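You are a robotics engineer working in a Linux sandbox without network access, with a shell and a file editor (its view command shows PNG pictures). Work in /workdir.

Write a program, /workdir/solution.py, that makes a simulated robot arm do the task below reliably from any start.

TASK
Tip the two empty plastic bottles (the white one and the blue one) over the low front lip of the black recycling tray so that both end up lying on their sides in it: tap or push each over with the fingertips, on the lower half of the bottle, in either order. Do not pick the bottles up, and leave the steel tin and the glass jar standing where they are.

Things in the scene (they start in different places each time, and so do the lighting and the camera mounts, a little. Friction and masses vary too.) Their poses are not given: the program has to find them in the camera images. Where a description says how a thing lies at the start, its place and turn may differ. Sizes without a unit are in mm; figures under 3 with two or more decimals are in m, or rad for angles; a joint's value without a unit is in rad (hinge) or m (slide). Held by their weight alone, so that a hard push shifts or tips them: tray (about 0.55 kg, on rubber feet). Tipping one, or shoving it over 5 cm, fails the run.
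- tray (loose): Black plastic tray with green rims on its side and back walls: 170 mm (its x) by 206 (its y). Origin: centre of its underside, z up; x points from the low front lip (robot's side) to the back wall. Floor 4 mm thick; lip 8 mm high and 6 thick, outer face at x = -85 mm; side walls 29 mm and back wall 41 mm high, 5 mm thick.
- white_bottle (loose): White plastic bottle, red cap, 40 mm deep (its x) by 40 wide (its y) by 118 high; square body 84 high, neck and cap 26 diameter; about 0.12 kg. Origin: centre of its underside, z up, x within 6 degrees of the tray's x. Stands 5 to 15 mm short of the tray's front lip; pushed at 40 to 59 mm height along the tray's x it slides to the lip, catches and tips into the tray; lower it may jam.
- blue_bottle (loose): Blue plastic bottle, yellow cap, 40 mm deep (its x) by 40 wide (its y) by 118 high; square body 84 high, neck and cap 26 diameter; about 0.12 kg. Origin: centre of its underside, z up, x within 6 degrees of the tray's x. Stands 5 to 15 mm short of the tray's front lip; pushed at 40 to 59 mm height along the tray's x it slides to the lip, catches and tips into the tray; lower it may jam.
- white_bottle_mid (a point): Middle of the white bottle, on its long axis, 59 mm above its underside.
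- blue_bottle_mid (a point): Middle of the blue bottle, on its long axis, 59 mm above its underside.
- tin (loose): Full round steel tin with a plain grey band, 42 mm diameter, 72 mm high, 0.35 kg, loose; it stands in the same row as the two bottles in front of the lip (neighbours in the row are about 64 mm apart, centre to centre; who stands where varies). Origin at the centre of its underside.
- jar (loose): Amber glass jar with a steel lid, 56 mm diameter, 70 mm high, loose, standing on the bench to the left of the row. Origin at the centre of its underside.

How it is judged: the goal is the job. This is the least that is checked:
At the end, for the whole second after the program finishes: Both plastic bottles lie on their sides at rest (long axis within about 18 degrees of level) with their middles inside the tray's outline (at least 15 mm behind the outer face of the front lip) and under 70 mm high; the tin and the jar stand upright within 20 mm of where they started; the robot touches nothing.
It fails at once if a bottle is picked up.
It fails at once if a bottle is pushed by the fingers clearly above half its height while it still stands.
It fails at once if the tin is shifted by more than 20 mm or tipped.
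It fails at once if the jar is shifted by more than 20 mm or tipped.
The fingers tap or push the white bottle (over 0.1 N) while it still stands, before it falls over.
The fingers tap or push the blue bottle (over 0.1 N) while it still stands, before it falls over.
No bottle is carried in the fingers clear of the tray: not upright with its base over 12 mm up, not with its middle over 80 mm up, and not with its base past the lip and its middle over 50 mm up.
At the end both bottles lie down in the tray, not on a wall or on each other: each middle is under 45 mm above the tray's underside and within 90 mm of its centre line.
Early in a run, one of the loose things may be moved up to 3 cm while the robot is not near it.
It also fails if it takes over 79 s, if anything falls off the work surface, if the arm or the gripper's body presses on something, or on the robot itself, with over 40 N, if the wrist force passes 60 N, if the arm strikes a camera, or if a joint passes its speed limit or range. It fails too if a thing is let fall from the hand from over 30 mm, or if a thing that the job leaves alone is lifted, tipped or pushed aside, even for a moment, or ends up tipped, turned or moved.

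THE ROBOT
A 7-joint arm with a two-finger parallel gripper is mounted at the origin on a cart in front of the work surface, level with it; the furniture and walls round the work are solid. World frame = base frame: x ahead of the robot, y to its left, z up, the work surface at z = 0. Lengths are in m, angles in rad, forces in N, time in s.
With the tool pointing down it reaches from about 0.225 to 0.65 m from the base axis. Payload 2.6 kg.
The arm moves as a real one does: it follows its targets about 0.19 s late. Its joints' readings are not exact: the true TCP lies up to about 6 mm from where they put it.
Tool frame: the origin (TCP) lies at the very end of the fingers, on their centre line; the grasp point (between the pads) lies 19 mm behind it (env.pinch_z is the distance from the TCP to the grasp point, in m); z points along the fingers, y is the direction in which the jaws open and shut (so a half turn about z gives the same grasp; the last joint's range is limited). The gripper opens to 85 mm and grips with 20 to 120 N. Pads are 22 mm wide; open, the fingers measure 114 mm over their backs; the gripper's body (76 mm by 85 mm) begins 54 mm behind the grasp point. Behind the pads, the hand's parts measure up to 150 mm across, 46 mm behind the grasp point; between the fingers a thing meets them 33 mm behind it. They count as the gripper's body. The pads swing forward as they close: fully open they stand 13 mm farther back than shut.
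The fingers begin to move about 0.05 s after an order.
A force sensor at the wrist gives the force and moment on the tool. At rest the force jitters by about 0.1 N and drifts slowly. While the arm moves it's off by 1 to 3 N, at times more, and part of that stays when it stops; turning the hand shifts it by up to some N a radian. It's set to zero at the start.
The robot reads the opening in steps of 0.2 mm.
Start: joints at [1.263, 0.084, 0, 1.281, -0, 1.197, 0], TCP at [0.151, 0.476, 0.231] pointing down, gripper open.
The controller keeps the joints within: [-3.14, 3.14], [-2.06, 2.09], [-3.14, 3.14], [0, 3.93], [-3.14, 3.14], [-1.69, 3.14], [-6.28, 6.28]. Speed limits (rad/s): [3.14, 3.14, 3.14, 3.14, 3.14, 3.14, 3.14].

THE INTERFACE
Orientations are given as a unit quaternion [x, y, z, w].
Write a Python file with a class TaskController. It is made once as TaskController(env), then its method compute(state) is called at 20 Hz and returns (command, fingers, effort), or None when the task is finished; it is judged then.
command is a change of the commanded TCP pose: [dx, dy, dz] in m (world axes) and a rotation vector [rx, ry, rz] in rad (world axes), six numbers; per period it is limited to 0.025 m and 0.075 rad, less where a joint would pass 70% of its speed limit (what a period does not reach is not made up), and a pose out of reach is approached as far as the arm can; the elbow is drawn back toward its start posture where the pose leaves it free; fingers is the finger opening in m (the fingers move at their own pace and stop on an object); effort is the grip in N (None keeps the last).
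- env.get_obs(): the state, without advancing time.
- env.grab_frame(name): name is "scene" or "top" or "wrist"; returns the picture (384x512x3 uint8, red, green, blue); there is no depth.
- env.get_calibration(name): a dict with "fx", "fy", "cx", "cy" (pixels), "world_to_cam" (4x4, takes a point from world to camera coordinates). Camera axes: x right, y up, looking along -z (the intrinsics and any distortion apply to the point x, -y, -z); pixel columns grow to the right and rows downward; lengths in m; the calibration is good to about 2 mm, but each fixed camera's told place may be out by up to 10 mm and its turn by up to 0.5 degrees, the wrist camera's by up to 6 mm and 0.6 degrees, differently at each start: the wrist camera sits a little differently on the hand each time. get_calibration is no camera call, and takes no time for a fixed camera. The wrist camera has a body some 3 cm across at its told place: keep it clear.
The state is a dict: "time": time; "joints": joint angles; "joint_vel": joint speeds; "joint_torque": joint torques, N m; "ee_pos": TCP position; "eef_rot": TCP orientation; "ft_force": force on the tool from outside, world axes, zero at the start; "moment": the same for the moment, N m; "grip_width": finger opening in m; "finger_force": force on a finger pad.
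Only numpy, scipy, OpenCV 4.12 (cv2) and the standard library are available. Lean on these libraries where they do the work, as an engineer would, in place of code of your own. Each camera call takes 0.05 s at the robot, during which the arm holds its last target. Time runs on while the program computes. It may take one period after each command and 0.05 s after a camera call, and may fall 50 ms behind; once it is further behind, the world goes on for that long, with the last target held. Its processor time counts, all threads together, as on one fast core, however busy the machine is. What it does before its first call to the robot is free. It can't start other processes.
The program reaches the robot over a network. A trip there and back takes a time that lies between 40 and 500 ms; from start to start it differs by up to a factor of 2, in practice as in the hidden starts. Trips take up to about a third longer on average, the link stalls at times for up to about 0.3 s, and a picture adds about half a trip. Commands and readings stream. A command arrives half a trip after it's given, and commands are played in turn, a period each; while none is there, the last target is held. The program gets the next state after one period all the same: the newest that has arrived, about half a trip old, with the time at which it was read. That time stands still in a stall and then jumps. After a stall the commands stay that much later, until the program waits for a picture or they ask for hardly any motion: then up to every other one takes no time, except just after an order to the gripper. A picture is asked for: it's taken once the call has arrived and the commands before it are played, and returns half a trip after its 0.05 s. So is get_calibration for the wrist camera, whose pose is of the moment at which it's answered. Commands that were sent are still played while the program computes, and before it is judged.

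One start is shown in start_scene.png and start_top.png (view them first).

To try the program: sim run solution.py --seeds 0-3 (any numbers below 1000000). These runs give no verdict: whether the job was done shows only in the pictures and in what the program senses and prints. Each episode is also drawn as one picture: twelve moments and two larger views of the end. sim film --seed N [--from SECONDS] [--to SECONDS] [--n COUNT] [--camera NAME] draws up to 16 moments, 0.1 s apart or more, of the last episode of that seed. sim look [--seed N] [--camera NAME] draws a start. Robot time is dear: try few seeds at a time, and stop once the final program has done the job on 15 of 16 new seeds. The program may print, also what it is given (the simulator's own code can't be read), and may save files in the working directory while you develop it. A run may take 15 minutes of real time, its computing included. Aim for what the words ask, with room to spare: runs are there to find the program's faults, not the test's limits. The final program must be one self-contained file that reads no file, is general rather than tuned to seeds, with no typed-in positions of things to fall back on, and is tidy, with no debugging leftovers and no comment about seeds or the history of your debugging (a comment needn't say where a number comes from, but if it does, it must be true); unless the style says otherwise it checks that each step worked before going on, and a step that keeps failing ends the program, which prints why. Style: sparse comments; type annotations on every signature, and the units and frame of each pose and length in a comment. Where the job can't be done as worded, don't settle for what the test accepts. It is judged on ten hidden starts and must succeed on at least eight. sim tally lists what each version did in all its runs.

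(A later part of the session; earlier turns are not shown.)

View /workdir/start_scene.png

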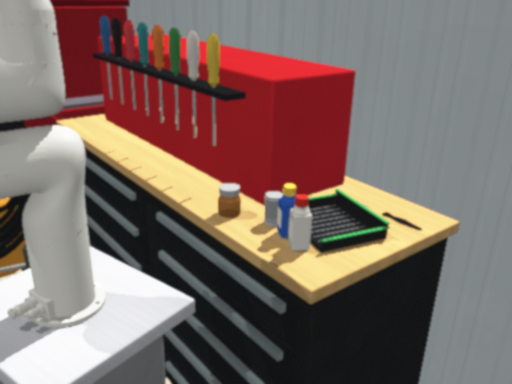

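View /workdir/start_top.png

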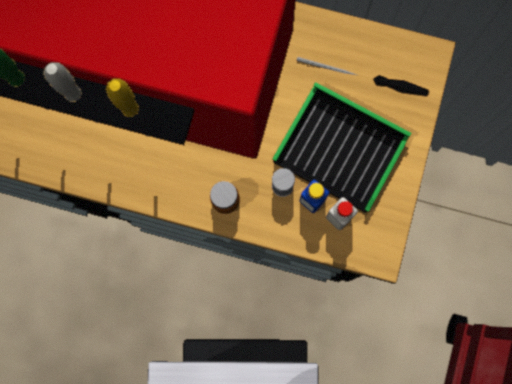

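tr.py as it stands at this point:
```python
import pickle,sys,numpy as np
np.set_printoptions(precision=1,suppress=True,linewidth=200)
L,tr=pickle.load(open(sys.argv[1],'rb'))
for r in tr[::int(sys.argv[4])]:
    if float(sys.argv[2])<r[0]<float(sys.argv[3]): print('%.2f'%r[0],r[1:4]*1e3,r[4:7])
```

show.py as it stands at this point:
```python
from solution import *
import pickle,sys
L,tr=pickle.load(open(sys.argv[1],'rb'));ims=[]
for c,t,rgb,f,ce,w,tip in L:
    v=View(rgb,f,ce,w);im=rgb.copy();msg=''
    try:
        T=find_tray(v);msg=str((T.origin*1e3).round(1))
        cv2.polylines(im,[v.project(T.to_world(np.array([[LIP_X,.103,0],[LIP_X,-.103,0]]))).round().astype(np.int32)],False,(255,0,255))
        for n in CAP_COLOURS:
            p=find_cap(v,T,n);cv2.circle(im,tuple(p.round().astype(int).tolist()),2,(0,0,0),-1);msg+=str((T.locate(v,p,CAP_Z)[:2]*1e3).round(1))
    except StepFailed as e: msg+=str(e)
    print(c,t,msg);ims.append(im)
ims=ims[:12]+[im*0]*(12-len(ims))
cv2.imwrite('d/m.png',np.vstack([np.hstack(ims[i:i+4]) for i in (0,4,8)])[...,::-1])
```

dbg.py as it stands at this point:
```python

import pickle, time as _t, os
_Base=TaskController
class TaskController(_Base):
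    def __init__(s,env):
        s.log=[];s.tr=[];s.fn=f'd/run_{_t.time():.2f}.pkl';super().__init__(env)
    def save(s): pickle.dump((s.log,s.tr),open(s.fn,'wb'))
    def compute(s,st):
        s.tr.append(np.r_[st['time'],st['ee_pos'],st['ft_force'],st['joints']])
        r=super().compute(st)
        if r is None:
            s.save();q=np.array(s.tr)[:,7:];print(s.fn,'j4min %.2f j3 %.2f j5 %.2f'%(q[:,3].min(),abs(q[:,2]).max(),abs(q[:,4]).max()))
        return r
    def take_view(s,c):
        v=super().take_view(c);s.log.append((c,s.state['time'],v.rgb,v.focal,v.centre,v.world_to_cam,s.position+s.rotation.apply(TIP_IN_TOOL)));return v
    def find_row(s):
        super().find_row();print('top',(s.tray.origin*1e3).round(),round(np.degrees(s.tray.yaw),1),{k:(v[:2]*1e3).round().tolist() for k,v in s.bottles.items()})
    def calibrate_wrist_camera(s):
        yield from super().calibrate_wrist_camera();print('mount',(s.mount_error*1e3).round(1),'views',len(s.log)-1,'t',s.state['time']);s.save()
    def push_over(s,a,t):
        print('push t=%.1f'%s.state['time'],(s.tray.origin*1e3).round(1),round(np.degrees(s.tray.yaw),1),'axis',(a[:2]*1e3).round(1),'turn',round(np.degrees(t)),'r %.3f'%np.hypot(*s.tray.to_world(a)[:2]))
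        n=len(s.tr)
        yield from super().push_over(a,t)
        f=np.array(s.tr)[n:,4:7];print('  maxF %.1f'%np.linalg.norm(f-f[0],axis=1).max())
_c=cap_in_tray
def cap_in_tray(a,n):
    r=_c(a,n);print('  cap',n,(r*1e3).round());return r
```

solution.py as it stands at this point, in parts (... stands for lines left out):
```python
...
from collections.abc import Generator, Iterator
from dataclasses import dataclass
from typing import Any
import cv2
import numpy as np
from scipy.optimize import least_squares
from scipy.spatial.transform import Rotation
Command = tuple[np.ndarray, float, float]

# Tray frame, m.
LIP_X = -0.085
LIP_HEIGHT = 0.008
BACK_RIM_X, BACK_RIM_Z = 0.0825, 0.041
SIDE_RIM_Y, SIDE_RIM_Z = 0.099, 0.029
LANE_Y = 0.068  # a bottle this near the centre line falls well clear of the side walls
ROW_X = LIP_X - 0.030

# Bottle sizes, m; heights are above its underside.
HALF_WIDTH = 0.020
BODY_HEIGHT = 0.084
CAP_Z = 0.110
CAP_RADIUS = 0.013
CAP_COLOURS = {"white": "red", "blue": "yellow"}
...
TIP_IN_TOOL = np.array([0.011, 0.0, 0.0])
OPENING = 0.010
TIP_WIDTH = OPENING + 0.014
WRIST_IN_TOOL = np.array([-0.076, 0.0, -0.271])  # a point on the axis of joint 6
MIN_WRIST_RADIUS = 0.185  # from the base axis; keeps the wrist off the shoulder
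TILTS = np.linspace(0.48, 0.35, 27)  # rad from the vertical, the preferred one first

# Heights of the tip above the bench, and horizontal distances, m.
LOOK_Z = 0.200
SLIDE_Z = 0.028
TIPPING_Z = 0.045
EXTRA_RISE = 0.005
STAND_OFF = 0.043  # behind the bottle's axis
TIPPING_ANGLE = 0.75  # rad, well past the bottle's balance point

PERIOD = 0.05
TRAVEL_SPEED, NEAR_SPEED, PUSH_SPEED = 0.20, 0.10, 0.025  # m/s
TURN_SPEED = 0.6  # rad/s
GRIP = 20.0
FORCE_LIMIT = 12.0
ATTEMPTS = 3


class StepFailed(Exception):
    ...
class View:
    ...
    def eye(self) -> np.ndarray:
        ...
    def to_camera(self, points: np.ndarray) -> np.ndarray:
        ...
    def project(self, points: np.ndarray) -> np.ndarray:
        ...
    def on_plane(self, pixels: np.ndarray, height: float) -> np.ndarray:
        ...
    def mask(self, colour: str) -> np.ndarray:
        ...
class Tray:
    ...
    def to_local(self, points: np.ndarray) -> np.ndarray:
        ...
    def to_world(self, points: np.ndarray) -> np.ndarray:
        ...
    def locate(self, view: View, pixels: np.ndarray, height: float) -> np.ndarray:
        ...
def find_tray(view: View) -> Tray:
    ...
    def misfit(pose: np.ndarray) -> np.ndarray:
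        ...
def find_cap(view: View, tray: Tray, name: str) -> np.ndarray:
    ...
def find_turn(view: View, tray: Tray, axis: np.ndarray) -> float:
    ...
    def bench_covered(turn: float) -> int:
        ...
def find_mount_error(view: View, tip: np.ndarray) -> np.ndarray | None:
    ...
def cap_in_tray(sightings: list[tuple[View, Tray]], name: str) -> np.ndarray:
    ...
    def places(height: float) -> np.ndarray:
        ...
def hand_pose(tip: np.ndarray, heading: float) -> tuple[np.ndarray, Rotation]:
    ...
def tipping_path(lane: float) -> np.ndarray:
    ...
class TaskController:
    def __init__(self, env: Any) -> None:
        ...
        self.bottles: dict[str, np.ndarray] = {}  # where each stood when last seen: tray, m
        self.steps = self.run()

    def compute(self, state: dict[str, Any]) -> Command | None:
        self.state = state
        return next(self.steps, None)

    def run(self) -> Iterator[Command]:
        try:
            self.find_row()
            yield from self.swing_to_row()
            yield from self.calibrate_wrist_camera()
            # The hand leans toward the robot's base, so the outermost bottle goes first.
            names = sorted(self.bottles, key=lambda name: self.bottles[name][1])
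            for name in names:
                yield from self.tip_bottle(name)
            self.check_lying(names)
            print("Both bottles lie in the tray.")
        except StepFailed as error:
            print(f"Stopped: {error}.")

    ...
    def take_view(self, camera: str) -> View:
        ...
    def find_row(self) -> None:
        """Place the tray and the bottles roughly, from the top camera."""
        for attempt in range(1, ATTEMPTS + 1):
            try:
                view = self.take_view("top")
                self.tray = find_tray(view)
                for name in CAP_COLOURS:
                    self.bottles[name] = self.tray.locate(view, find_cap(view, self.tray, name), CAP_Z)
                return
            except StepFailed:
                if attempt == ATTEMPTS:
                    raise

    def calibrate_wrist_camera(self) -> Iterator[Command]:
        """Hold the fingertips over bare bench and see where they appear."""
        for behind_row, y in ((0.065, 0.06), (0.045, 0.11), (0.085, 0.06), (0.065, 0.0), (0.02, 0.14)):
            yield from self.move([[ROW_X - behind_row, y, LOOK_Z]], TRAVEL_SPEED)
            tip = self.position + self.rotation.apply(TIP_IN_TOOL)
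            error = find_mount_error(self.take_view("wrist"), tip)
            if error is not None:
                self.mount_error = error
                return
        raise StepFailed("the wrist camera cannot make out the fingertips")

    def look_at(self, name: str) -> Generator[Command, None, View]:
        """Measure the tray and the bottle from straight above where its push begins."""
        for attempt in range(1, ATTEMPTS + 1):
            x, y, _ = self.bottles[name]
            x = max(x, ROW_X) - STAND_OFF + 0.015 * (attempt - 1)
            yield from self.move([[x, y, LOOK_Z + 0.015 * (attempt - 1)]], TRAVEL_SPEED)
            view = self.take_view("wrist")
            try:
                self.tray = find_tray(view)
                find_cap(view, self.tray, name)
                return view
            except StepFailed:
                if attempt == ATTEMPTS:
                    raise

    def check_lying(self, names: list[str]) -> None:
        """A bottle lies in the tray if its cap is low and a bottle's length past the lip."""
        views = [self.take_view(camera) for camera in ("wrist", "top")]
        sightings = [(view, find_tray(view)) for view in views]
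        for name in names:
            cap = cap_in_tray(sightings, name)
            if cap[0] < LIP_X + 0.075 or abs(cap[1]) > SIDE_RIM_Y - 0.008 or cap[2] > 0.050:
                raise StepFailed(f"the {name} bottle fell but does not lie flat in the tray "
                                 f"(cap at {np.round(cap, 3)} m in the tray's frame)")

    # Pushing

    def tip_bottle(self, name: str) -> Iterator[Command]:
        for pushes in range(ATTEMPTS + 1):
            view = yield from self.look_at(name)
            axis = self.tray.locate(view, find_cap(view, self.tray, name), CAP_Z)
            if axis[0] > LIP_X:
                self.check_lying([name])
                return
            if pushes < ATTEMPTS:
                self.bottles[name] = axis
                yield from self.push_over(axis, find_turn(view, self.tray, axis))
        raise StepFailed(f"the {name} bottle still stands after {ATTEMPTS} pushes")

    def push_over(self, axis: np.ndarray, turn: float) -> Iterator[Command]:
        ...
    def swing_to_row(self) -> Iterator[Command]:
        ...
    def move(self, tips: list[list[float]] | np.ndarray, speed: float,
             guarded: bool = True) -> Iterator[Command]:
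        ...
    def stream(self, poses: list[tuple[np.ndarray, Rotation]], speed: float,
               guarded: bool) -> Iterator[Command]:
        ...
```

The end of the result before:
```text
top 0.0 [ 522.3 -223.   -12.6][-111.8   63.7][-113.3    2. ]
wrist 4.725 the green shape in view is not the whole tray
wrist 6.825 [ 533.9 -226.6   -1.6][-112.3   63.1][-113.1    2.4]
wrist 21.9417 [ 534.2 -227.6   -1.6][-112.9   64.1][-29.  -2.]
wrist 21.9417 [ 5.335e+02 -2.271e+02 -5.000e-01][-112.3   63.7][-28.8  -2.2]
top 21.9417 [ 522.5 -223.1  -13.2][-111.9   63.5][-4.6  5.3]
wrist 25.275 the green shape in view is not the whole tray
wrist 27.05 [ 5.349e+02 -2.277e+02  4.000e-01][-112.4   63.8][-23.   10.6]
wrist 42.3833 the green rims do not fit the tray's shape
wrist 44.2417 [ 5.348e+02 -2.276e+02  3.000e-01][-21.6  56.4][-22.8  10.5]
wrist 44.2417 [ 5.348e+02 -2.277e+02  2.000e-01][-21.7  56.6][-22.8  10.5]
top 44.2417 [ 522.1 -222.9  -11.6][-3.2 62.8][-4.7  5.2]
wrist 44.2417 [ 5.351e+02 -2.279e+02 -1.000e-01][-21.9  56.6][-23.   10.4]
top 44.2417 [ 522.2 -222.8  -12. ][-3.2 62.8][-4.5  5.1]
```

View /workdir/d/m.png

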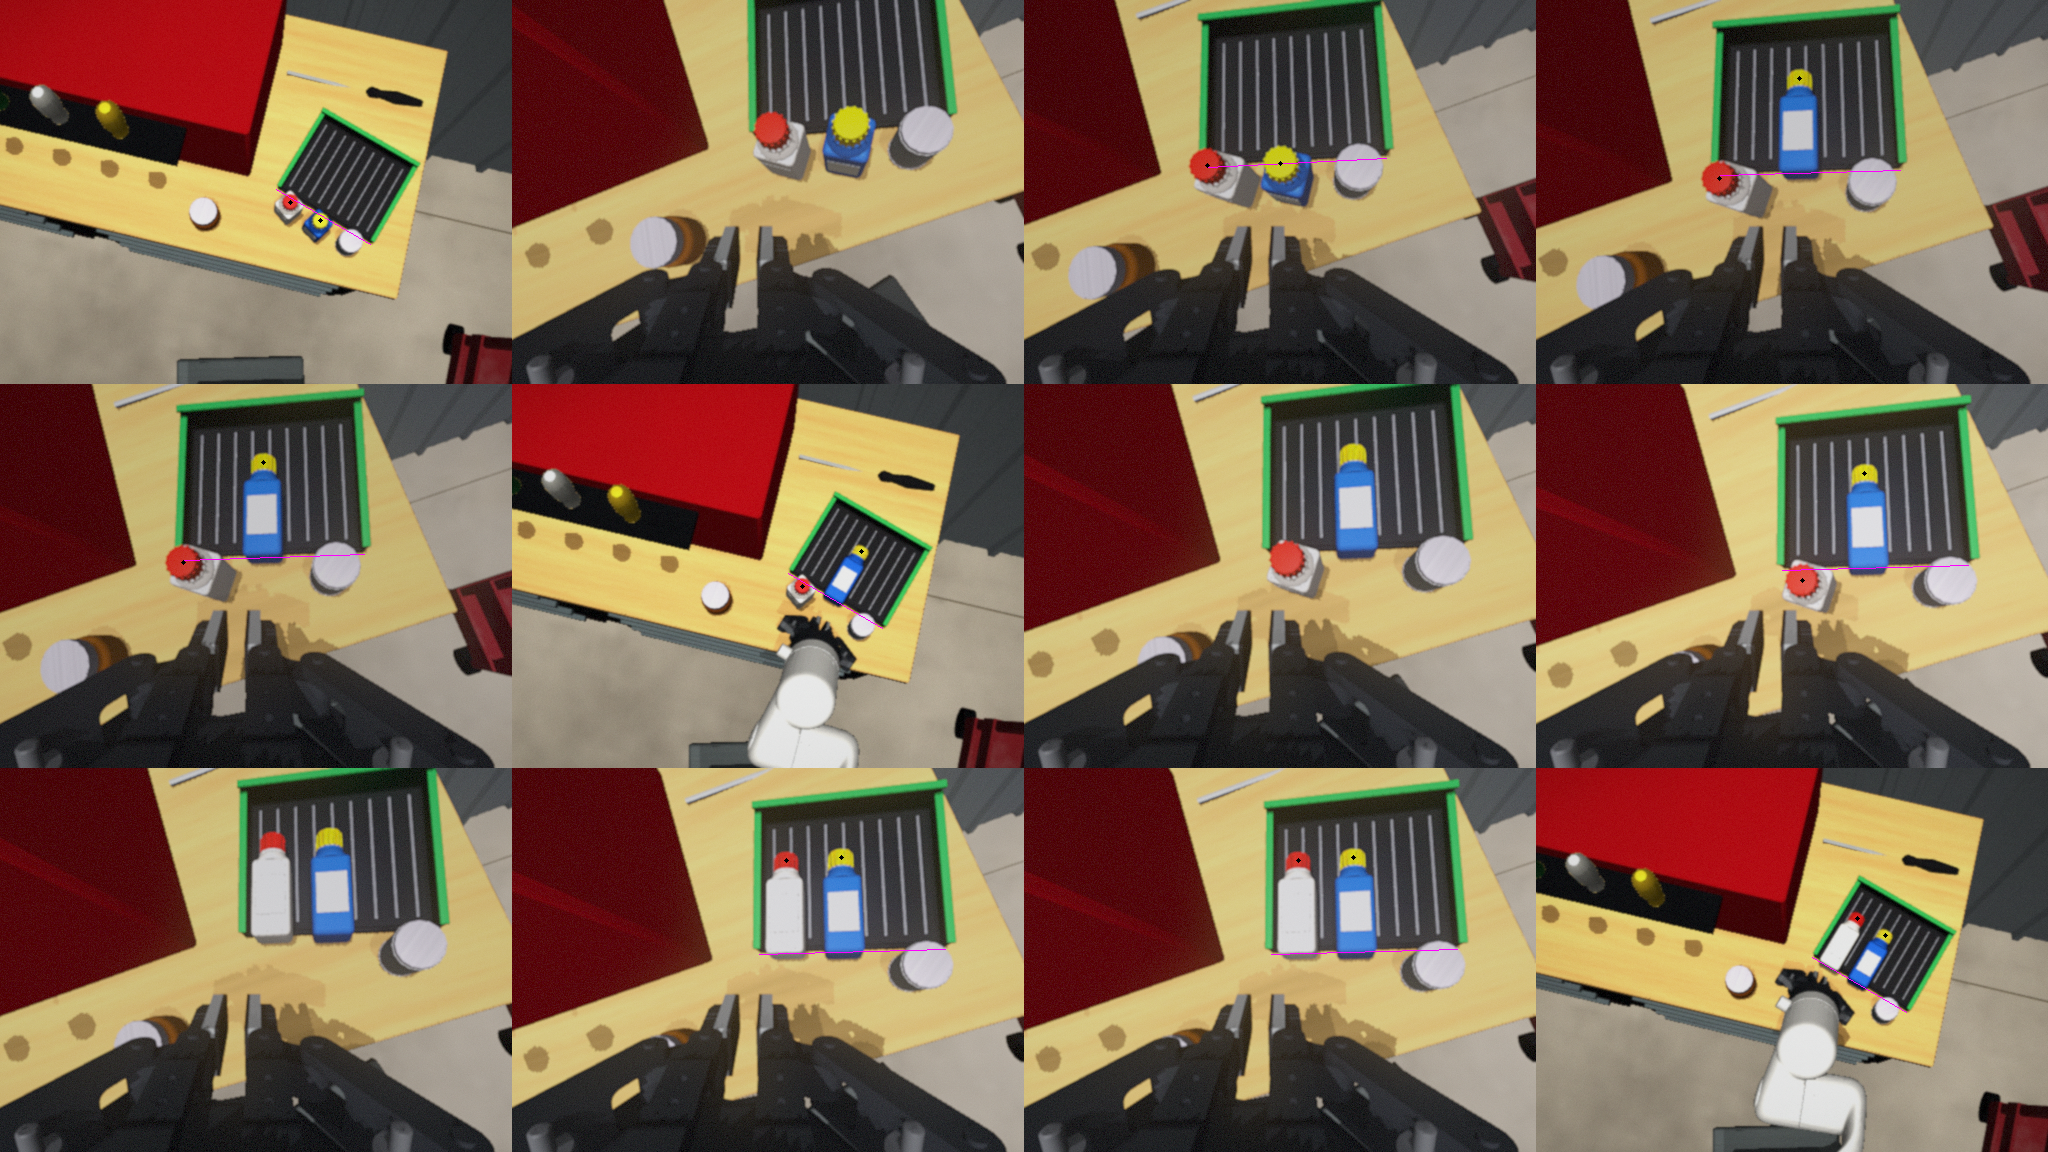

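```bash
cd /workdir; python3 - <<'E'
s=open('solution.py').read()
def rep(a,b):
    global s
    assert a in s,a
    s=s.replace(a,b)
rep("LOOK_Z = 0.200\n","LOOK_Z = 0.220\nHOVER_Z = 0.145\n")
rep("""            # The hand leans toward the robot's base, so the outermost bottle goes first.
            names = sorted(self.bottles, key=lambda name: self.bottles[name][1])
            for name in names:
                yield from self.tip_bottle(name)
            self.check_lying(names)
""","""            # Right to left: the hand mostly leans to the right, over the emptied place.
            tipped = []
            for name in sorted(self.bottles, key=lambda name: self.bottles[name][1]):
                view = yield from self.tip_bottle(name)
                tipped.append(name)
                self.check_lying(view, tipped)
""")
a=s.index("    def look_at");b=s.index("        for name in names:\n            cap =")
s=s[:a]+'''    def look_at(self, name: str) -> Generator[Command, None, View]:
        """Measure the tray with the wrist camera, from above the bottle's place in the row."""
        for attempt, behind_row in enumerate((0.025, 0.005, 0.045), start=1):
            y = np.clip(self.bottles[name][1], -LANE_Y, LANE_Y)
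            yield from self.move([[ROW_X - behind_row, y, LOOK_Z]], TRAVEL_SPEED)
            view = self.take_view("wrist")
            try:
                self.tray = find_tray(view)
                find_cap(view, self.tray, name)
                return view
            except StepFailed:
                if attempt == ATTEMPTS:
                    raise

    def has_moved(self, name: str) -> bool:
        """Whether the top camera sees that the bottle or the tray has been shifted."""
        view = self.take_view("top")
        try:
            tray = find_tray(view)
            place = tray.locate(view, find_cap(view, tray, name), CAP_Z)
        except StepFailed:
            return False  # hidden by the hand
        return bool(np.linalg.norm(place - self.bottles[name]) > 0.008)

    def check_lying(self, wrist_view: View, names: list[str]) -> None:
        """A bottle lies in the tray if its cap is low, between the walls and far past the lip."""
        top_view = self.take_view("top")
        sightings = [(wrist_view, self.tray), (top_view, find_tray(top_view))]
'''+s[b:]
a=s.index("    def tip_bottle");b=s.index("    # Moving")
s=s[:a]+'''    def tip_bottle(self, name: str) -> Generator[Command, None, View]:
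        """Push until the bottle has gone over the lip; return the wrist view that shows it."""
        for attempt in range(ATTEMPTS + 1):
            view = yield from self.look_at(name)
            axis = self.tray.locate(view, find_cap(view, self.tray, name), CAP_Z)
            if axis[0] > LIP_X:
                return view
            self.bottles[name] = axis
            if attempt < ATTEMPTS:
                face_y = axis[1] - HALF_WIDTH * np.sin(find_turn(view, self.tray, axis))
                yield from self.move([[axis[0] - STAND_OFF, face_y, HOVER_Z]], TRAVEL_SPEED)
                if attempt > 0 or not self.has_moved(name):
                    yield from self.push_over(axis[0], face_y)
        raise StepFailed(f"the {name} bottle still stands after {ATTEMPTS} tries")

    def push_over(self, axis_x: float, face_y: float) -> Iterator[Command]:
        """Square up and tip a bottle, given its axis's x and its near face's y (tray, m)."""
        start_x = axis_x - STAND_OFF
        face_x = axis_x - HALF_WIDTH
        squared_x = LIP_X - 2 * HALF_WIDTH - 0.001
        touch_x = min(face_x, squared_x) - 0.006
        clear_x = squared_x - 0.007
        steer = 0.3 * (squared_x - touch_x)
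        lane = np.clip(np.clip(face_y, -LANE_Y, LANE_Y), face_y - steer, face_y + steer)
        if abs(lane) > WIDEST_LANE_Y:
            raise StepFailed("a bottle stands before a side wall, not before the lip")
        arc = tipping_path(lane)

        try:
            yield from self.move([[start_x, face_y, SLIDE_Z]], DESCENT_SPEED)
            yield from self.move([[touch_x, face_y, SLIDE_Z], [squared_x, lane, SLIDE_Z]], PUSH_SPEED)
            yield from self.move([[clear_x, lane, SLIDE_Z], [clear_x, lane, arc[0, 2]]], PUSH_SPEED)
            yield from self.move(arc, PUSH_SPEED)
        finally:
            pass
        
'''+s[b:]
rep('''        finally:
            pass
        
''','''        except StepFailed:
            yield from self.withdraw(start_x)
            raise
        yield from self.withdraw(start_x)

    def withdraw(self, x: float) -> Iterator[Command]:
        """Draw the tip back to x (tray, m) and raise it above the caps."""
        _, y, z = self.tray.to_local(self.position + self.rotation.apply(TIP_IN_TOOL))
        yield from self.move([[x, y, z + 0.02], [x, y, max(HOVER_Z, z + 0.02)]], NEAR_SPEED, guarded=False)

''')
rep("TRAVEL_SPEED, NEAR_SPEED, PUSH_SPEED = 0.20, 0.10, 0.025","TRAVEL_SPEED, NEAR_SPEED, DESCENT_SPEED, PUSH_SPEED = 0.20, 0.10, 0.06, 0.025")
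rep("ROW_X = LIP","WIDEST_LANE_Y = 0.085\nROW_X = LIP")
open('solution.py','w').write(s)
d=open('dbg.py').read()
d=d.replace("""'axis',(a[:2]*1e3).round(1),'turn',round(np.degrees(t)),'r %.3f'%np.hypot(*s.tray.to_world(a)[:2]))""","""'x,face_y',round(a*1e3,1),round(t*1e3,1))""")
d=d.replace("_t.time():.2f","_t.time():.4f")
d=d.replace("_c=cap_in_tray","""    def has_moved(s,n):
        r=super().has_moved(n)
        if r: print('MOVED',n)
        return r
_c=cap_in_tray""").replace("print(s.fn,","print(s.fn,'views',len(s.log),")
open('dbg.py','w').write(d)
E
rm d/run_*; cat solution.py dbg.py > dev.py; sim run dev.py --seeds 5-12
```

```text
seed 5: ran (44.44 s)
  peaks (forces smoothed over 0.04 s; joint_speed as a share of its limit): {'wrist_N': 1.92, 'joint_speed': 0.56}
  printed:
    top [ 513. -207.   -6.] 328.9 {'white': [-117.0, -61.0], 'blue': [-117.0, 64.0]}
    mount [1.8 3.1 0. ] views 1 t 4.4833
    push t=8.6 [ 516.9 -211.8    1.4] 329.6 x,face_y -118.6 -50.1
      maxF 2.1
      cap white [ 15. -55.  30.]
    push t=27.3 [ 517.9 -211.6    3. ] 329.5 x,face_y -118.3 70.4
      maxF 1.2
      cap white [ 16. -54.  28.]
      cap blue [17. 66. 31.]
    Both bottles lie in the tray.
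    d/run_1799223512.2497.pkl views 10 j4min 0.18 j3 0.27 j5 0.44
seed 6: ran (49.05 s)
  peaks (forces smoothed over 0.04 s; joint_speed as a share of its limit): {'wrist_N': 1.27, 'joint_speed': 0.45}
  printed:
    top [ 540. -198.    7.] 330.4 {'white': [-111.0, -65.0], 'blue': [-118.0, 3.0]}
    mount [ 1.8 -3.7  0. ] views 1 t 4.9583
    push t=10.6 [ 541.5 -198.7    6.9] 330.7 x,face_y -111.9 -60.3
      maxF 1.8
      cap white [ 14. -62.  29.]
    push t=30.1 [ 542.3 -199.2    7.7] 330.7 x,face_y -118.3 8.8
      maxF 1.5
      cap white [ 14. -61.  30.]
      cap blue [15.  6. 30.]
    Both bottles lie in the tray.
    d/run_1799223512.2548.pkl views 10 j4min 0.25 j3 0.25 j5 0.33
seed 7: ran (44.96 s)
  peaks (forces smoothed over 0.04 s; joint_speed as a share of its limit): {'wrist_N': 1.25, 'joint_speed': 0.44}
  printed:
    top [ 526. -214.    0.] 328.9 {'white': [-116.0, -1.0], 'blue': [-110.0, -65.0]}
    mount [-1.6 -2.7  0. ] views 1 t 4.675
    push t=9.5 [ 522.8 -218.2    2.3] 329.6 x,face_y -110.6 -57.4
      maxF 1.6
      cap blue [ 15. -60.  31.]
    push t=27.5 [ 523.6 -218.7    3.6] 329.6 x,face_y -115.9 7.2
      maxF 1.5
      cap blue [ 15. -59.  32.]
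      cap white [14.  2. 32.]
    Both bottles lie in the tray.
    d/run_1799223512.2504.pkl views 10 j4min 0.23 j3 0.26 j5 0.33
seed 8: ran (38.08 s)
  peaks (forces smoothed over 0.04 s; joint_speed as a share of its limit): {'wrist_N': 1.27, 'joint_speed': 0.28}
  printed:
    top [ 524. -218.    0.] 333.4 {'white': [-116.0, -64.0], 'blue': [-116.0, -2.0]}
    mount [-1.8 -3.7  0. ] views 1 t 4.4917
    push t=8.4 [ 524.8 -218.3    2.7] 333.5 x,face_y -117.2 -56.0
      maxF 1.3
      cap white [ 15. -61.  31.]
    push t=24.2 [ 525.  -218.6    4. ] 333.9 x,face_y -116.2 7.1
      maxF 1.2
      cap white [ 15. -60.  32.]
      cap blue [16.  2. 31.]
    Both bottles lie in the tray.
    d/run_1799223512.2511.pkl views 10 j4min 0.23 j3 0.29 j5 0.30
seed 9: ran (46.71 s)
  peaks (forces smoothed over 0.04 s; joint_speed as a share of its limit): {'wrist_N': 4.42, 'joint_speed': 0.34}
  printed:
    top [ 588. -205.    2.] 333.3 {'white': [-111.0, 67.0], 'blue': [-117.0, -64.0]}
    mount [ 2.6 -2.2  0. ] views 1 t 4.7417
    push t=9.8 [ 580.7 -214.5    6.3] 333.9 x,face_y -119.3 -53.9
      maxF 4.6
      cap blue [ 13. -62.  30.]
    push t=30.6 [ 584.1 -214.5    8.6] 334.0 x,face_y -114.0 72.8
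      maxF 1.7
      cap blue [ 15. -62.  26.]
      cap white [14. 66. 28.]
    Both bottles lie in the tray.
    d/run_1799223574.0654.pkl views 10 j4min 0.38 j3 0.30 j5 0.23
seed 10: ran (50.55 s)
  peaks (forces smoothed over 0.04 s; joint_speed as a share of its limit): {'wrist_N': 2.79, 'joint_speed': 0.51}
  printed:
    top [ 511. -210.   -2.] 327.9 {'white': [-112.0, -62.0], 'blue': [-111.0, 1.0]}
    mount [-3.3 -3.7  0. ] views 1 t 4.9167
    push t=10.6 [ 514.8 -217.2   -1.3] 328.6 x,face_y -114.4 -57.4
      maxF 2.0
      cap white [ 16. -60.  28.]
    push t=31.9 [ 5.156e+02 -2.176e+02 -2.000e-01] 328.8 x,face_y -113.1 8.7
      maxF 3.5
      cap white [ 15. -59.  29.]
      cap blue [14.  5. 30.]
    Both bottles lie in the tray.
    d/run_1799223580.3656.pkl views 10 j4min 0.19 j3 0.24 j5 0.41
seed 11: ran (36.82 s)
  peaks (forces smoothed over 0.04 s; joint_speed as a share of its limit): {'wrist_N': 1.72, 'joint_speed': 0.36}
  printed:
    top [ 550. -221.   -1.] 327.1 {'white': [-110.0, -2.0], 'blue': [-115.0, 66.0]}
    mount [ 2.  -5.2  0. ] views 1 t 4.4583
    push t=8.0 [ 563.2 -226.7   -0.8] 327.6 x,face_y -111.9 8.0
      maxF 2.5
      cap white [16.  4. 29.]
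    push t=22.9 [ 563.9 -226.8    1.1] 327.3 x,face_y -117.2 74.2
      maxF 1.2
      cap white [16.  4. 29.]
      cap blue [14. 68. 30.]
    Both bottles lie in the tray.
    d/run_1799223580.4559.pkl views 10 j4min 0.40 j3 0.31 j5 0.35
seed 12: ran (45.91 s)
  peaks (forces smoothed over 0.04 s; joint_speed as a share of its limit): {'wrist_N': 2.85, 'joint_speed': 0.67}
  printed:
    top [ 508. -208.   -6.] 327.9 {'white': [-115.0, 62.0], 'blue': [-118.0, -2.0]}
    mount [-0.6 -1.3  0. ] views 1 t 4.7083
    push t=8.9 [ 509.6 -218.1    6.7] 328.6 x,face_y -117.5 4.5
      maxF 2.0
      cap blue [14.  1. 31.]
    push t=28.1 [ 510.  -218.4    7.4] 328.7 x,face_y -115.1 69.5
      maxF 3.8
      cap blue [14.  1. 31.]
      cap white [15. 65. 32.]
    Both bottles lie in the tray.
    d/run_1799223586.2240.pkl views 10 j4min 0.19 j3 0.47 j5 0.73
seed 5 drawn, picture: /workdir/pics/film_17_5.png
seed 6 drawn, picture: /workdir/pics/film_17_6.png
seed 7 drawn, picture: /workdir/pics/film_17_7.png
seed 8 drawn, picture: /workdir/pics/film_17_8.png
seed 9 drawn, picture: /workdir/pics/film_17_9.png
seed 10 drawn, picture: /workdir/pics/film_17_10.png
seed 11 drawn, picture: /workdir/pics/film_17_11.png
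seed 12 drawn, picture: /workdir/pics/film_17_12.png
8 run
```

```bash
cd /workdir; cat > cmp.py <<'E'
import pickle,glob,cv2,numpy as np
from solution import *
ims=[]
for fn in sorted(glob.glob('d/run_*.pkl')):
    L,tr=pickle.load(open(fn,'rb'));T=[l for l in L if l[0]=='top'];a,b=T[0][2],T[-1][2]
    t0,t1=[find_tray(View(*l[2:6])) for l in (T[0],T[-1])]
    d=cv2.convertScaleAbs(cv2.absdiff(a,b),alpha=3)
    ims.append(np.hstack([b[60:290,140:440],d[60:290,140:440]]))
    tr=np.array(tr);low=tr[(tr[:,3]<.125)];
    # wobble while descending
    w=[]
    idx=np.nonzero(tr[:,3]<.13)[0]
    for seg in np.split(idx,np.nonzero(np.diff(idx)>1)[0]+1):
        p=tr[seg,1:4];k=np.argmax(p[:,2]<.027);q=p[:k+1];w.append((np.ptp(q[:,:2],axis=0).max()*1e3).round(1));w.append((p[:,2].min()*1e3).round(1))
    print(fn,'tray shift mm',((t1.origin-t0.origin)[:2]*1e3).round(1),'wobble,minz',np.array(w))
ims+=[ims[0]*0]*(-len(ims)%3)
cv2.imwrite('d/m.png',np.vstack([np.hstack(ims[i:i+3]) for i in range(0,len(ims),3)])[...,::-1])
E
python3 cmp.py
```

View /workdir/d/m.png

```text
d/run_1799223512.2497.pkl tray shift mm [0. 0.] wobble,minz [ 0.9 22.7  0.4 23.2]
d/run_1799223512.2504.pkl tray shift mm [-0.2  0.4] wobble,minz [ 0.7 22.9  0.4 23. ]
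d/run_1799223512.2511.pkl tray shift mm [-0.  -0.1] wobble,minz [ 0.8 22.9  0.5 22.9]
d/run_1799223512.2548.pkl tray shift mm [-0.4  0.2] wobble,minz [ 0.7 22.9  0.4 23. ]
d/run_1799223574.0654.pkl tray shift mm [ 2.7 -0.4] wobble,minz [ 0.6 22.8  0.4 23.1]
d/run_1799223580.3656.pkl tray shift mm [-0.2  0.2] wobble,minz [ 0.7 22.9  0.4 22.8]
d/run_1799223580.4559.pkl tray shift mm [-0.5  0.3] wobble,minz [ 0.8 22.9  0.5 23.4]
d/run_1799223586.2240.pkl tray shift mm [-0.5  0.2] wobble,minz [ 0.8 22.9  0.5 23. ]
```

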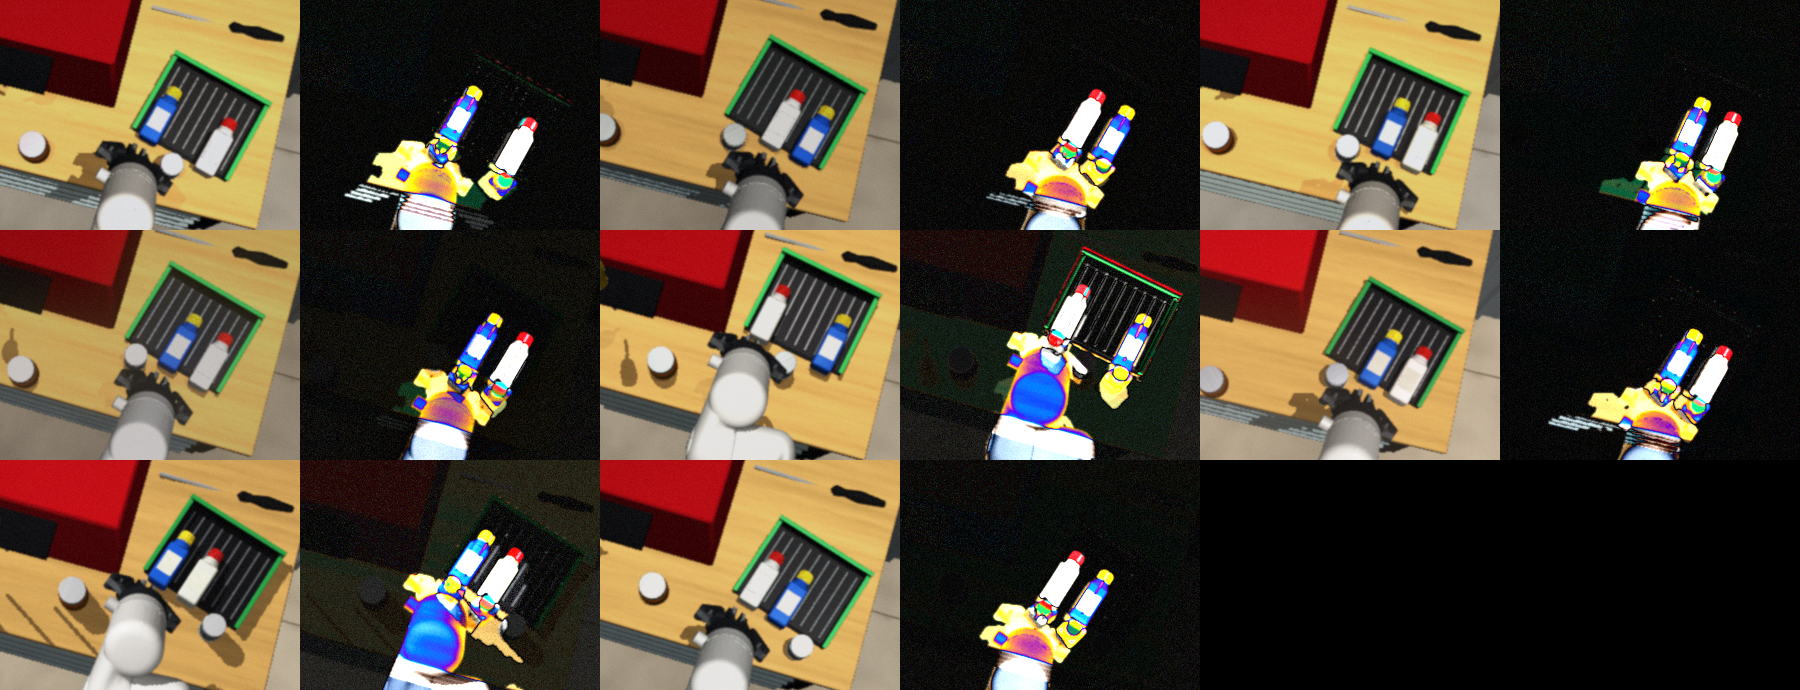

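```bash
cd /workdir; python3 - <<'E'
s=open('solution.py').read()
def rep(a,b):
    global s
    assert a in s,a
    s=s.replace(a,b)
rep("LOOK_Z = 0.220","LOOK_Z = 0.250")
rep("((0.065, 0.06), (0.045, 0.11), (0.085, 0.06), (0.065, 0.0), (0.02, 0.14))","((0.065, 0.06), (0.090, 0.08), (0.045, 0.05), (0.065, 0.0))")
rep("self.check_lying(view, tipped)","yield from self.check_lying(view, tipped)")
a=s.index("    def look_at");b=s.index("    def has_moved")
s=s[:a]+'''    def look_at(self, name: str) -> Generator[Command, None, tuple[View, bool]]:
        """Measure the tray and the bottle from above; return the view and whether it stands."""
        for attempt, (behind, higher) in enumerate(((0.04, 0.0), (0.06, 0.05), (0.03, 0.05)), start=1):
            x, y, _ = self.bottles[name]
            set_back = max(ROW_X - x, 0.0)
            # From farther back, the back rim stays in view only from higher up.
            tip = [ROW_X - set_back - behind, y, LOOK_Z + higher + 1.5 * set_back]
            yield from self.move([tip], TRAVEL_SPEED)
            view = self.take_view("wrist")
            try:
                self.tray = find_tray(view)
                axis = self.tray.locate(view, find_cap(view, self.tray, name), CAP_Z)
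                if axis[0] > LIP_X:
                    return view, False
                self.bottles[name] = axis
                if axis[0] - self.tray.to_local(self.tip)[0] < 0.027:
                    raise StepFailed(f"the fingers hide part of the {name} bottle's cap")
                return view, True
            except StepFailed:
                if attempt == ATTEMPTS:
                    raise

'''+s[b:]
rep('''names: list[str]) -> None:
        """A bottle lies in the tray if its cap is low, between the walls and far past the lip."""
''','''names: list[str]) -> Iterator[Command]:
        """A bottle lies in the tray if its cap is low, between the walls and far past the lip."""
        yield from self.move([[ROW_X - 0.065, self.bottles[names[-1]][1], LOOK_Z - 0.03]], TRAVEL_SPEED)
''')
a=s.index("        for attempt in range(ATTEMPTS + 1)");b=s.index("    def push_over")
s=s[:a]+'''        view, stands = yield from self.look_at(name)
        for attempt in range(ATTEMPTS):
            if not stands:
                break
            axis = self.bottles[name]
            face_y = axis[1] - HALF_WIDTH * np.sin(find_turn(view, self.tray, axis))
            yield from self.move([[axis[0] - STAND_OFF, face_y, HOVER_Z]], TRAVEL_SPEED)
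            # Things may be shifted until the hand first comes near.
            if attempt > 0 or not self.has_moved(name):
                yield from self.push_over(axis[0], face_y)
            view, stands = yield from self.look_at(name)
        if stands:
            raise StepFailed(f"the {name} bottle still stands after {ATTEMPTS} tries")
        return view

'''+s[b:]
rep('''            tip = self.position + self.rotation.apply(TIP_IN_TOOL)
            error = find_mount_error(self.take_view("wrist"), tip)''','''            error = find_mount_error(self.take_view("wrist"), self.tip)''')
rep("self.tray.to_local(self.position + self.rotation.apply(TIP_IN_TOOL))","self.tray.to_local(self.tip)")
rep('''    def run(self)''','''    @property
    def tip(self) -> np.ndarray:
        """The commanded place of the tip (world, m)."""
        return self.position + self.rotation.apply(TIP_IN_TOOL)

    def run(self)''')
rep("2 * HALF_WIDTH - 0.001","2 * HALF_WIDTH - 0.0015")
rep("[x, y, max(HOVER_Z, z + 0.02)]], NEAR_SPEED, guarded=False)","[x, y, max(HOVER_Z, z + 0.02)]],\n                             NEAR_SPEED, guarded=False)")
rep("WIDEST_LANE_Y = 0.085","WIDEST_LANE_Y = 0.085  # farther out, a side wall's end blocks its fall")
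rep("ROW_X = LIP_X - 0.030","ROW_X = LIP_X - 0.030  # the middle of the row")
open('solution.py','w').write(s)
E
cat > fault.py <<'E'

_B2=TaskController
class TaskController(_B2):
    once=True
    def calibrate_wrist_camera(s):
        yield from super().calibrate_wrist_camera()
        s.tray.origin=s.tray.to_world(np.array([.03,0.01,0]))
    def has_moved(s,n):
        if s.once: s.once=False; s.bottles[n]=s.bottles[n]+[0,.015,0]
        return super().has_moved(n)
E
rm d/run_*; cat solution.py dbg.py fault.py > dev.py; sim run dev.py --seeds 9-10
```

```text
seed 9: ran (53.56 s)
  peaks (forces smoothed over 0.04 s; joint_speed as a share of its limit): {'wrist_N': 4.31, 'joint_speed': 0.3}
  printed:
    top [ 588. -205.    2.] 333.3 {'white': [-111.0, 67.0], 'blue': [-117.0, -64.0]}
    mount [ 2.6 -2.2  0. ] views 1 t 4.7417
    MOVED blue
    push t=17.2 [ 580.6 -215.1    6.8] 333.8 x,face_y -119.0 -54.2
      maxF 4.7
      cap blue [ 12. -61.  31.]
    push t=36.5 [ 583.3 -214.8    8.7] 333.9 x,face_y -113.3 66.7
      maxF 1.9
      cap blue [ 14. -60.  28.]
      cap white [13. 69. 32.]
    Both bottles lie in the tray.
    d/run_1799223746.4203.pkl views 12 j4min 0.38 j3 0.29 j5 0.22
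seed 10: ran (60.33 s)
  peaks (forces smoothed over 0.04 s; joint_speed as a share of its limit): {'wrist_N': 3.47, 'joint_speed': 0.5}
  printed:
    top [ 511. -210.   -2.] 327.9 {'white': [-112.0, -62.0], 'blue': [-111.0, 1.0]}
    mount [-3.3 -3.7  0. ] views 1 t 4.9167
    MOVED white
    push t=18.4 [ 514.9 -217.8   -1.3] 328.9 x,face_y -114.7 -56.7
      maxF 1.3
      cap white [ 14. -59.  30.]
    push t=40.4 [ 5.157e+02 -2.179e+02 -2.000e-01] 328.6 x,face_y -113.2 9.9
      maxF 3.7
      cap white [ 14. -58.  31.]
      cap blue [15.  3. 29.]
    Both bottles lie in the tray.
    d/run_1799223746.4204.pkl views 12 j4min 0.19 j3 0.24 j5 0.40
seed 9 drawn, picture: /workdir/pics/film_19_9.png
seed 10 drawn, picture: /workdir/pics/film_19_10.png
2 run
```

```bash
cd /workdir; python3 tr.py d/run_1799223746.4203.pkl 19 27 3; python3 show.py d/run_1799223746.4203.pkl
```

View /workdir/d/m.png

```text
19.12 [ 402.8 -188.    56.1] [-1.1 -0.7 -0.5]
19.27 [ 402.7 -187.9   44.4] [-1.3 -0.4  0.3]
19.41 [ 402.6 -187.9   35.8] [-1.1 -0.5 -0. ]
19.54 [ 402.6 -187.9   29.3] [-0.9 -0.8 -0.6]
19.73 [ 402.5 -187.8   24.2] [-1.1 -0.4 -0.1]
19.86 [ 402.6 -187.9   23.2] [-1.  -0.3 -0.2]
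20.02 [ 402.6 -187.9   22.9] [-1.  -0.5 -0.3]
20.17 [ 402.6 -187.9   22.9] [-1.  -0.6 -0.2]
20.32 [ 402.7 -187.9   22.9] [-1.  -0.4 -0.2]
20.48 [ 403.  -188.1   22.9] [-1.  -0.6 -0.2]
20.62 [ 404.5 -188.9   22.9] [-0.7 -0.3 -0.4]
20.77 [ 407.3 -190.2   22.9] [-1.  -0.9 -0.2]
20.86 [ 409.6 -191.3   22.8] [-1.1 -0.2 -0. ]
21.07 [ 416.  -194.5   22.9] [-1.  -0.4 -0.1]
21.19 [ 420.1 -196.5   22.8] [-1.3 -0.5 -0.6]
21.38 [ 424.8 -198.8   22.8] [-1.9 -0.6  0.2]
21.50 [ 428.  -200.4   22.8] [-2.  -0.3  0.1]
21.66 [ 431.1 -202.3   22.7] [-4.9  0.   2.4]
21.81 [ 433.1 -203.5   22.8] [-3.7 -0.5  1.7]
21.98 [ 434.  -203.8   22.8] [-3.2 -0.6  1.1]
22.12 [ 434.1 -203.8   22.8] [-2.9 -0.6  0.9]
22.27 [ 434.1 -203.9   22.8] [-3.2 -0.5  1.1]
22.42 [ 434.1 -203.9   22.8] [-3.2 -0.5  1.1]
22.57 [ 433.9 -203.6   22.8] [-1.2 -0.5 -0.2]
22.72 [ 432.3 -202.5   22.9] [-1.2 -0.8 -0.6]
22.88 [ 429.2 -200.9   24. ] [-1.1 -0.6 -0.3]
22.99 [ 428.4 -200.6   27.2] [-0.9 -0.1 -0.3]
23.17 [ 428.3 -200.5   32.2] [-1.4 -0.9  0. ]
23.32 [ 428.3 -200.5   34.5] [-1.  -0.4 -0.2]
23.48 [ 428.3 -200.5   35. ] [-1.1 -0.3 -0.2]
23.62 [ 428.2 -200.5   35. ] [-0.9 -0.4 -0.3]
23.77 [ 428.2 -200.5   35. ] [-0.9 -0.4 -0.3]
23.93 [ 428.3 -200.5   35.1] [-1.  -0.3 -0.3]
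24.07 [ 428.7 -200.7   35. ] [-1.1 -0.5 -0.3]
24.21 [ 430.1 -201.4   35. ] [-1.1 -0.5 -0.5]
24.36 [ 432.1 -202.4   35.5] [-0.9 -0.7 -0.4]
24.52 [ 434.5 -203.6   38.1] [-1.4 -0.5 -0.8]
24.64 [ 436.3 -204.5   40.5] [-1.6 -0.7 -0.5]
24.80 [ 439.6 -206.2   44.5] [-1.9 -0.3 -0.5]
24.96 [ 443.3 -207.9   48.3] [-1.4 -0.2 -0.2]
25.11 [ 447.2 -209.8   51.8] [-1.8  0.1  0.3]
25.26 [ 451.5 -211.9   55. ] [-1.4 -0.3 -0.4]
25.42 [ 456.  -214.1   57.7] [-1.4 -0.6  0.2]
25.52 [ 458.9 -215.6   59.1] [-1.  -0.6 -0.2]
25.71 [ 463.  -217.6   60.7] [-0.7 -0.7 -0.2]
25.88 [ 465.8 -219.    61.6] [-1.3 -0.6 -0.2]
25.99 [ 467.1 -219.6   62. ] [-1.  -0.5  0.1]
26.17 [ 467.9 -220.    62.2] [-1.  -0.4 -0.2]
26.30 [ 468.1 -220.1   62.2] [-1.1 -0.5 -0.1]
26.47 [ 468.1 -220.1   62.2] [-1.1 -0.3 -0. ]
26.62 [ 468.1 -220.1   62.2] [-1.1 -0.4 -0.2]
26.77 [ 466.5 -219.3   62.6] [-1.2 -0.5 -0.5]
26.92 [ 460.3 -216.2   63.9] [-0.7 -0.8  0.4]
top 0.0 [ 587.9 -205.3    2. ][-110.6   66.8][-117.3  -64.1]
wrist 4.7417 [ 579.4 -214.9    7.5][-112.1   66.5][-118.2  -64.4]
wrist 7.3583 [ 580.8 -215.3    6.1][-112.    68.1][-119.1  -62.9]
wrist 9.8167 [ 580.6 -215.8    6.3][-111.8   67.9][-118.8  -62.5]
top 12.6167 [ 588.  -205.3    1.2][-110.6   66.7][-117.2  -64.2]
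wrist 14.675 [ 580.6 -215.1    6.8][-112.2   67.9][-119.   -62.9]
wrist 29.525 [ 581.4 -215.4    7. ][-112.4   69.9][-25.7 -62.6]
top 31.775 [ 589.4 -205.3    1.7][-111.9   66.3][-11.1 -57.9]
wrist 33.9583 [ 583.3 -214.8    8.7][-113.3   66.7][-25.1 -38.7]
top 36.45 [ 5.901e+02 -2.056e+02 -3.000e-01][-112.2   66.4][-11.3 -57.7]
wrist 49.0833 [ 583.6 -214.5    8.4][-24.   61.5][-24.8 -38.4]
top 51.35 [ 589.2 -205.3    2.6][-10.3  64.2][-11.  -57.4]
```

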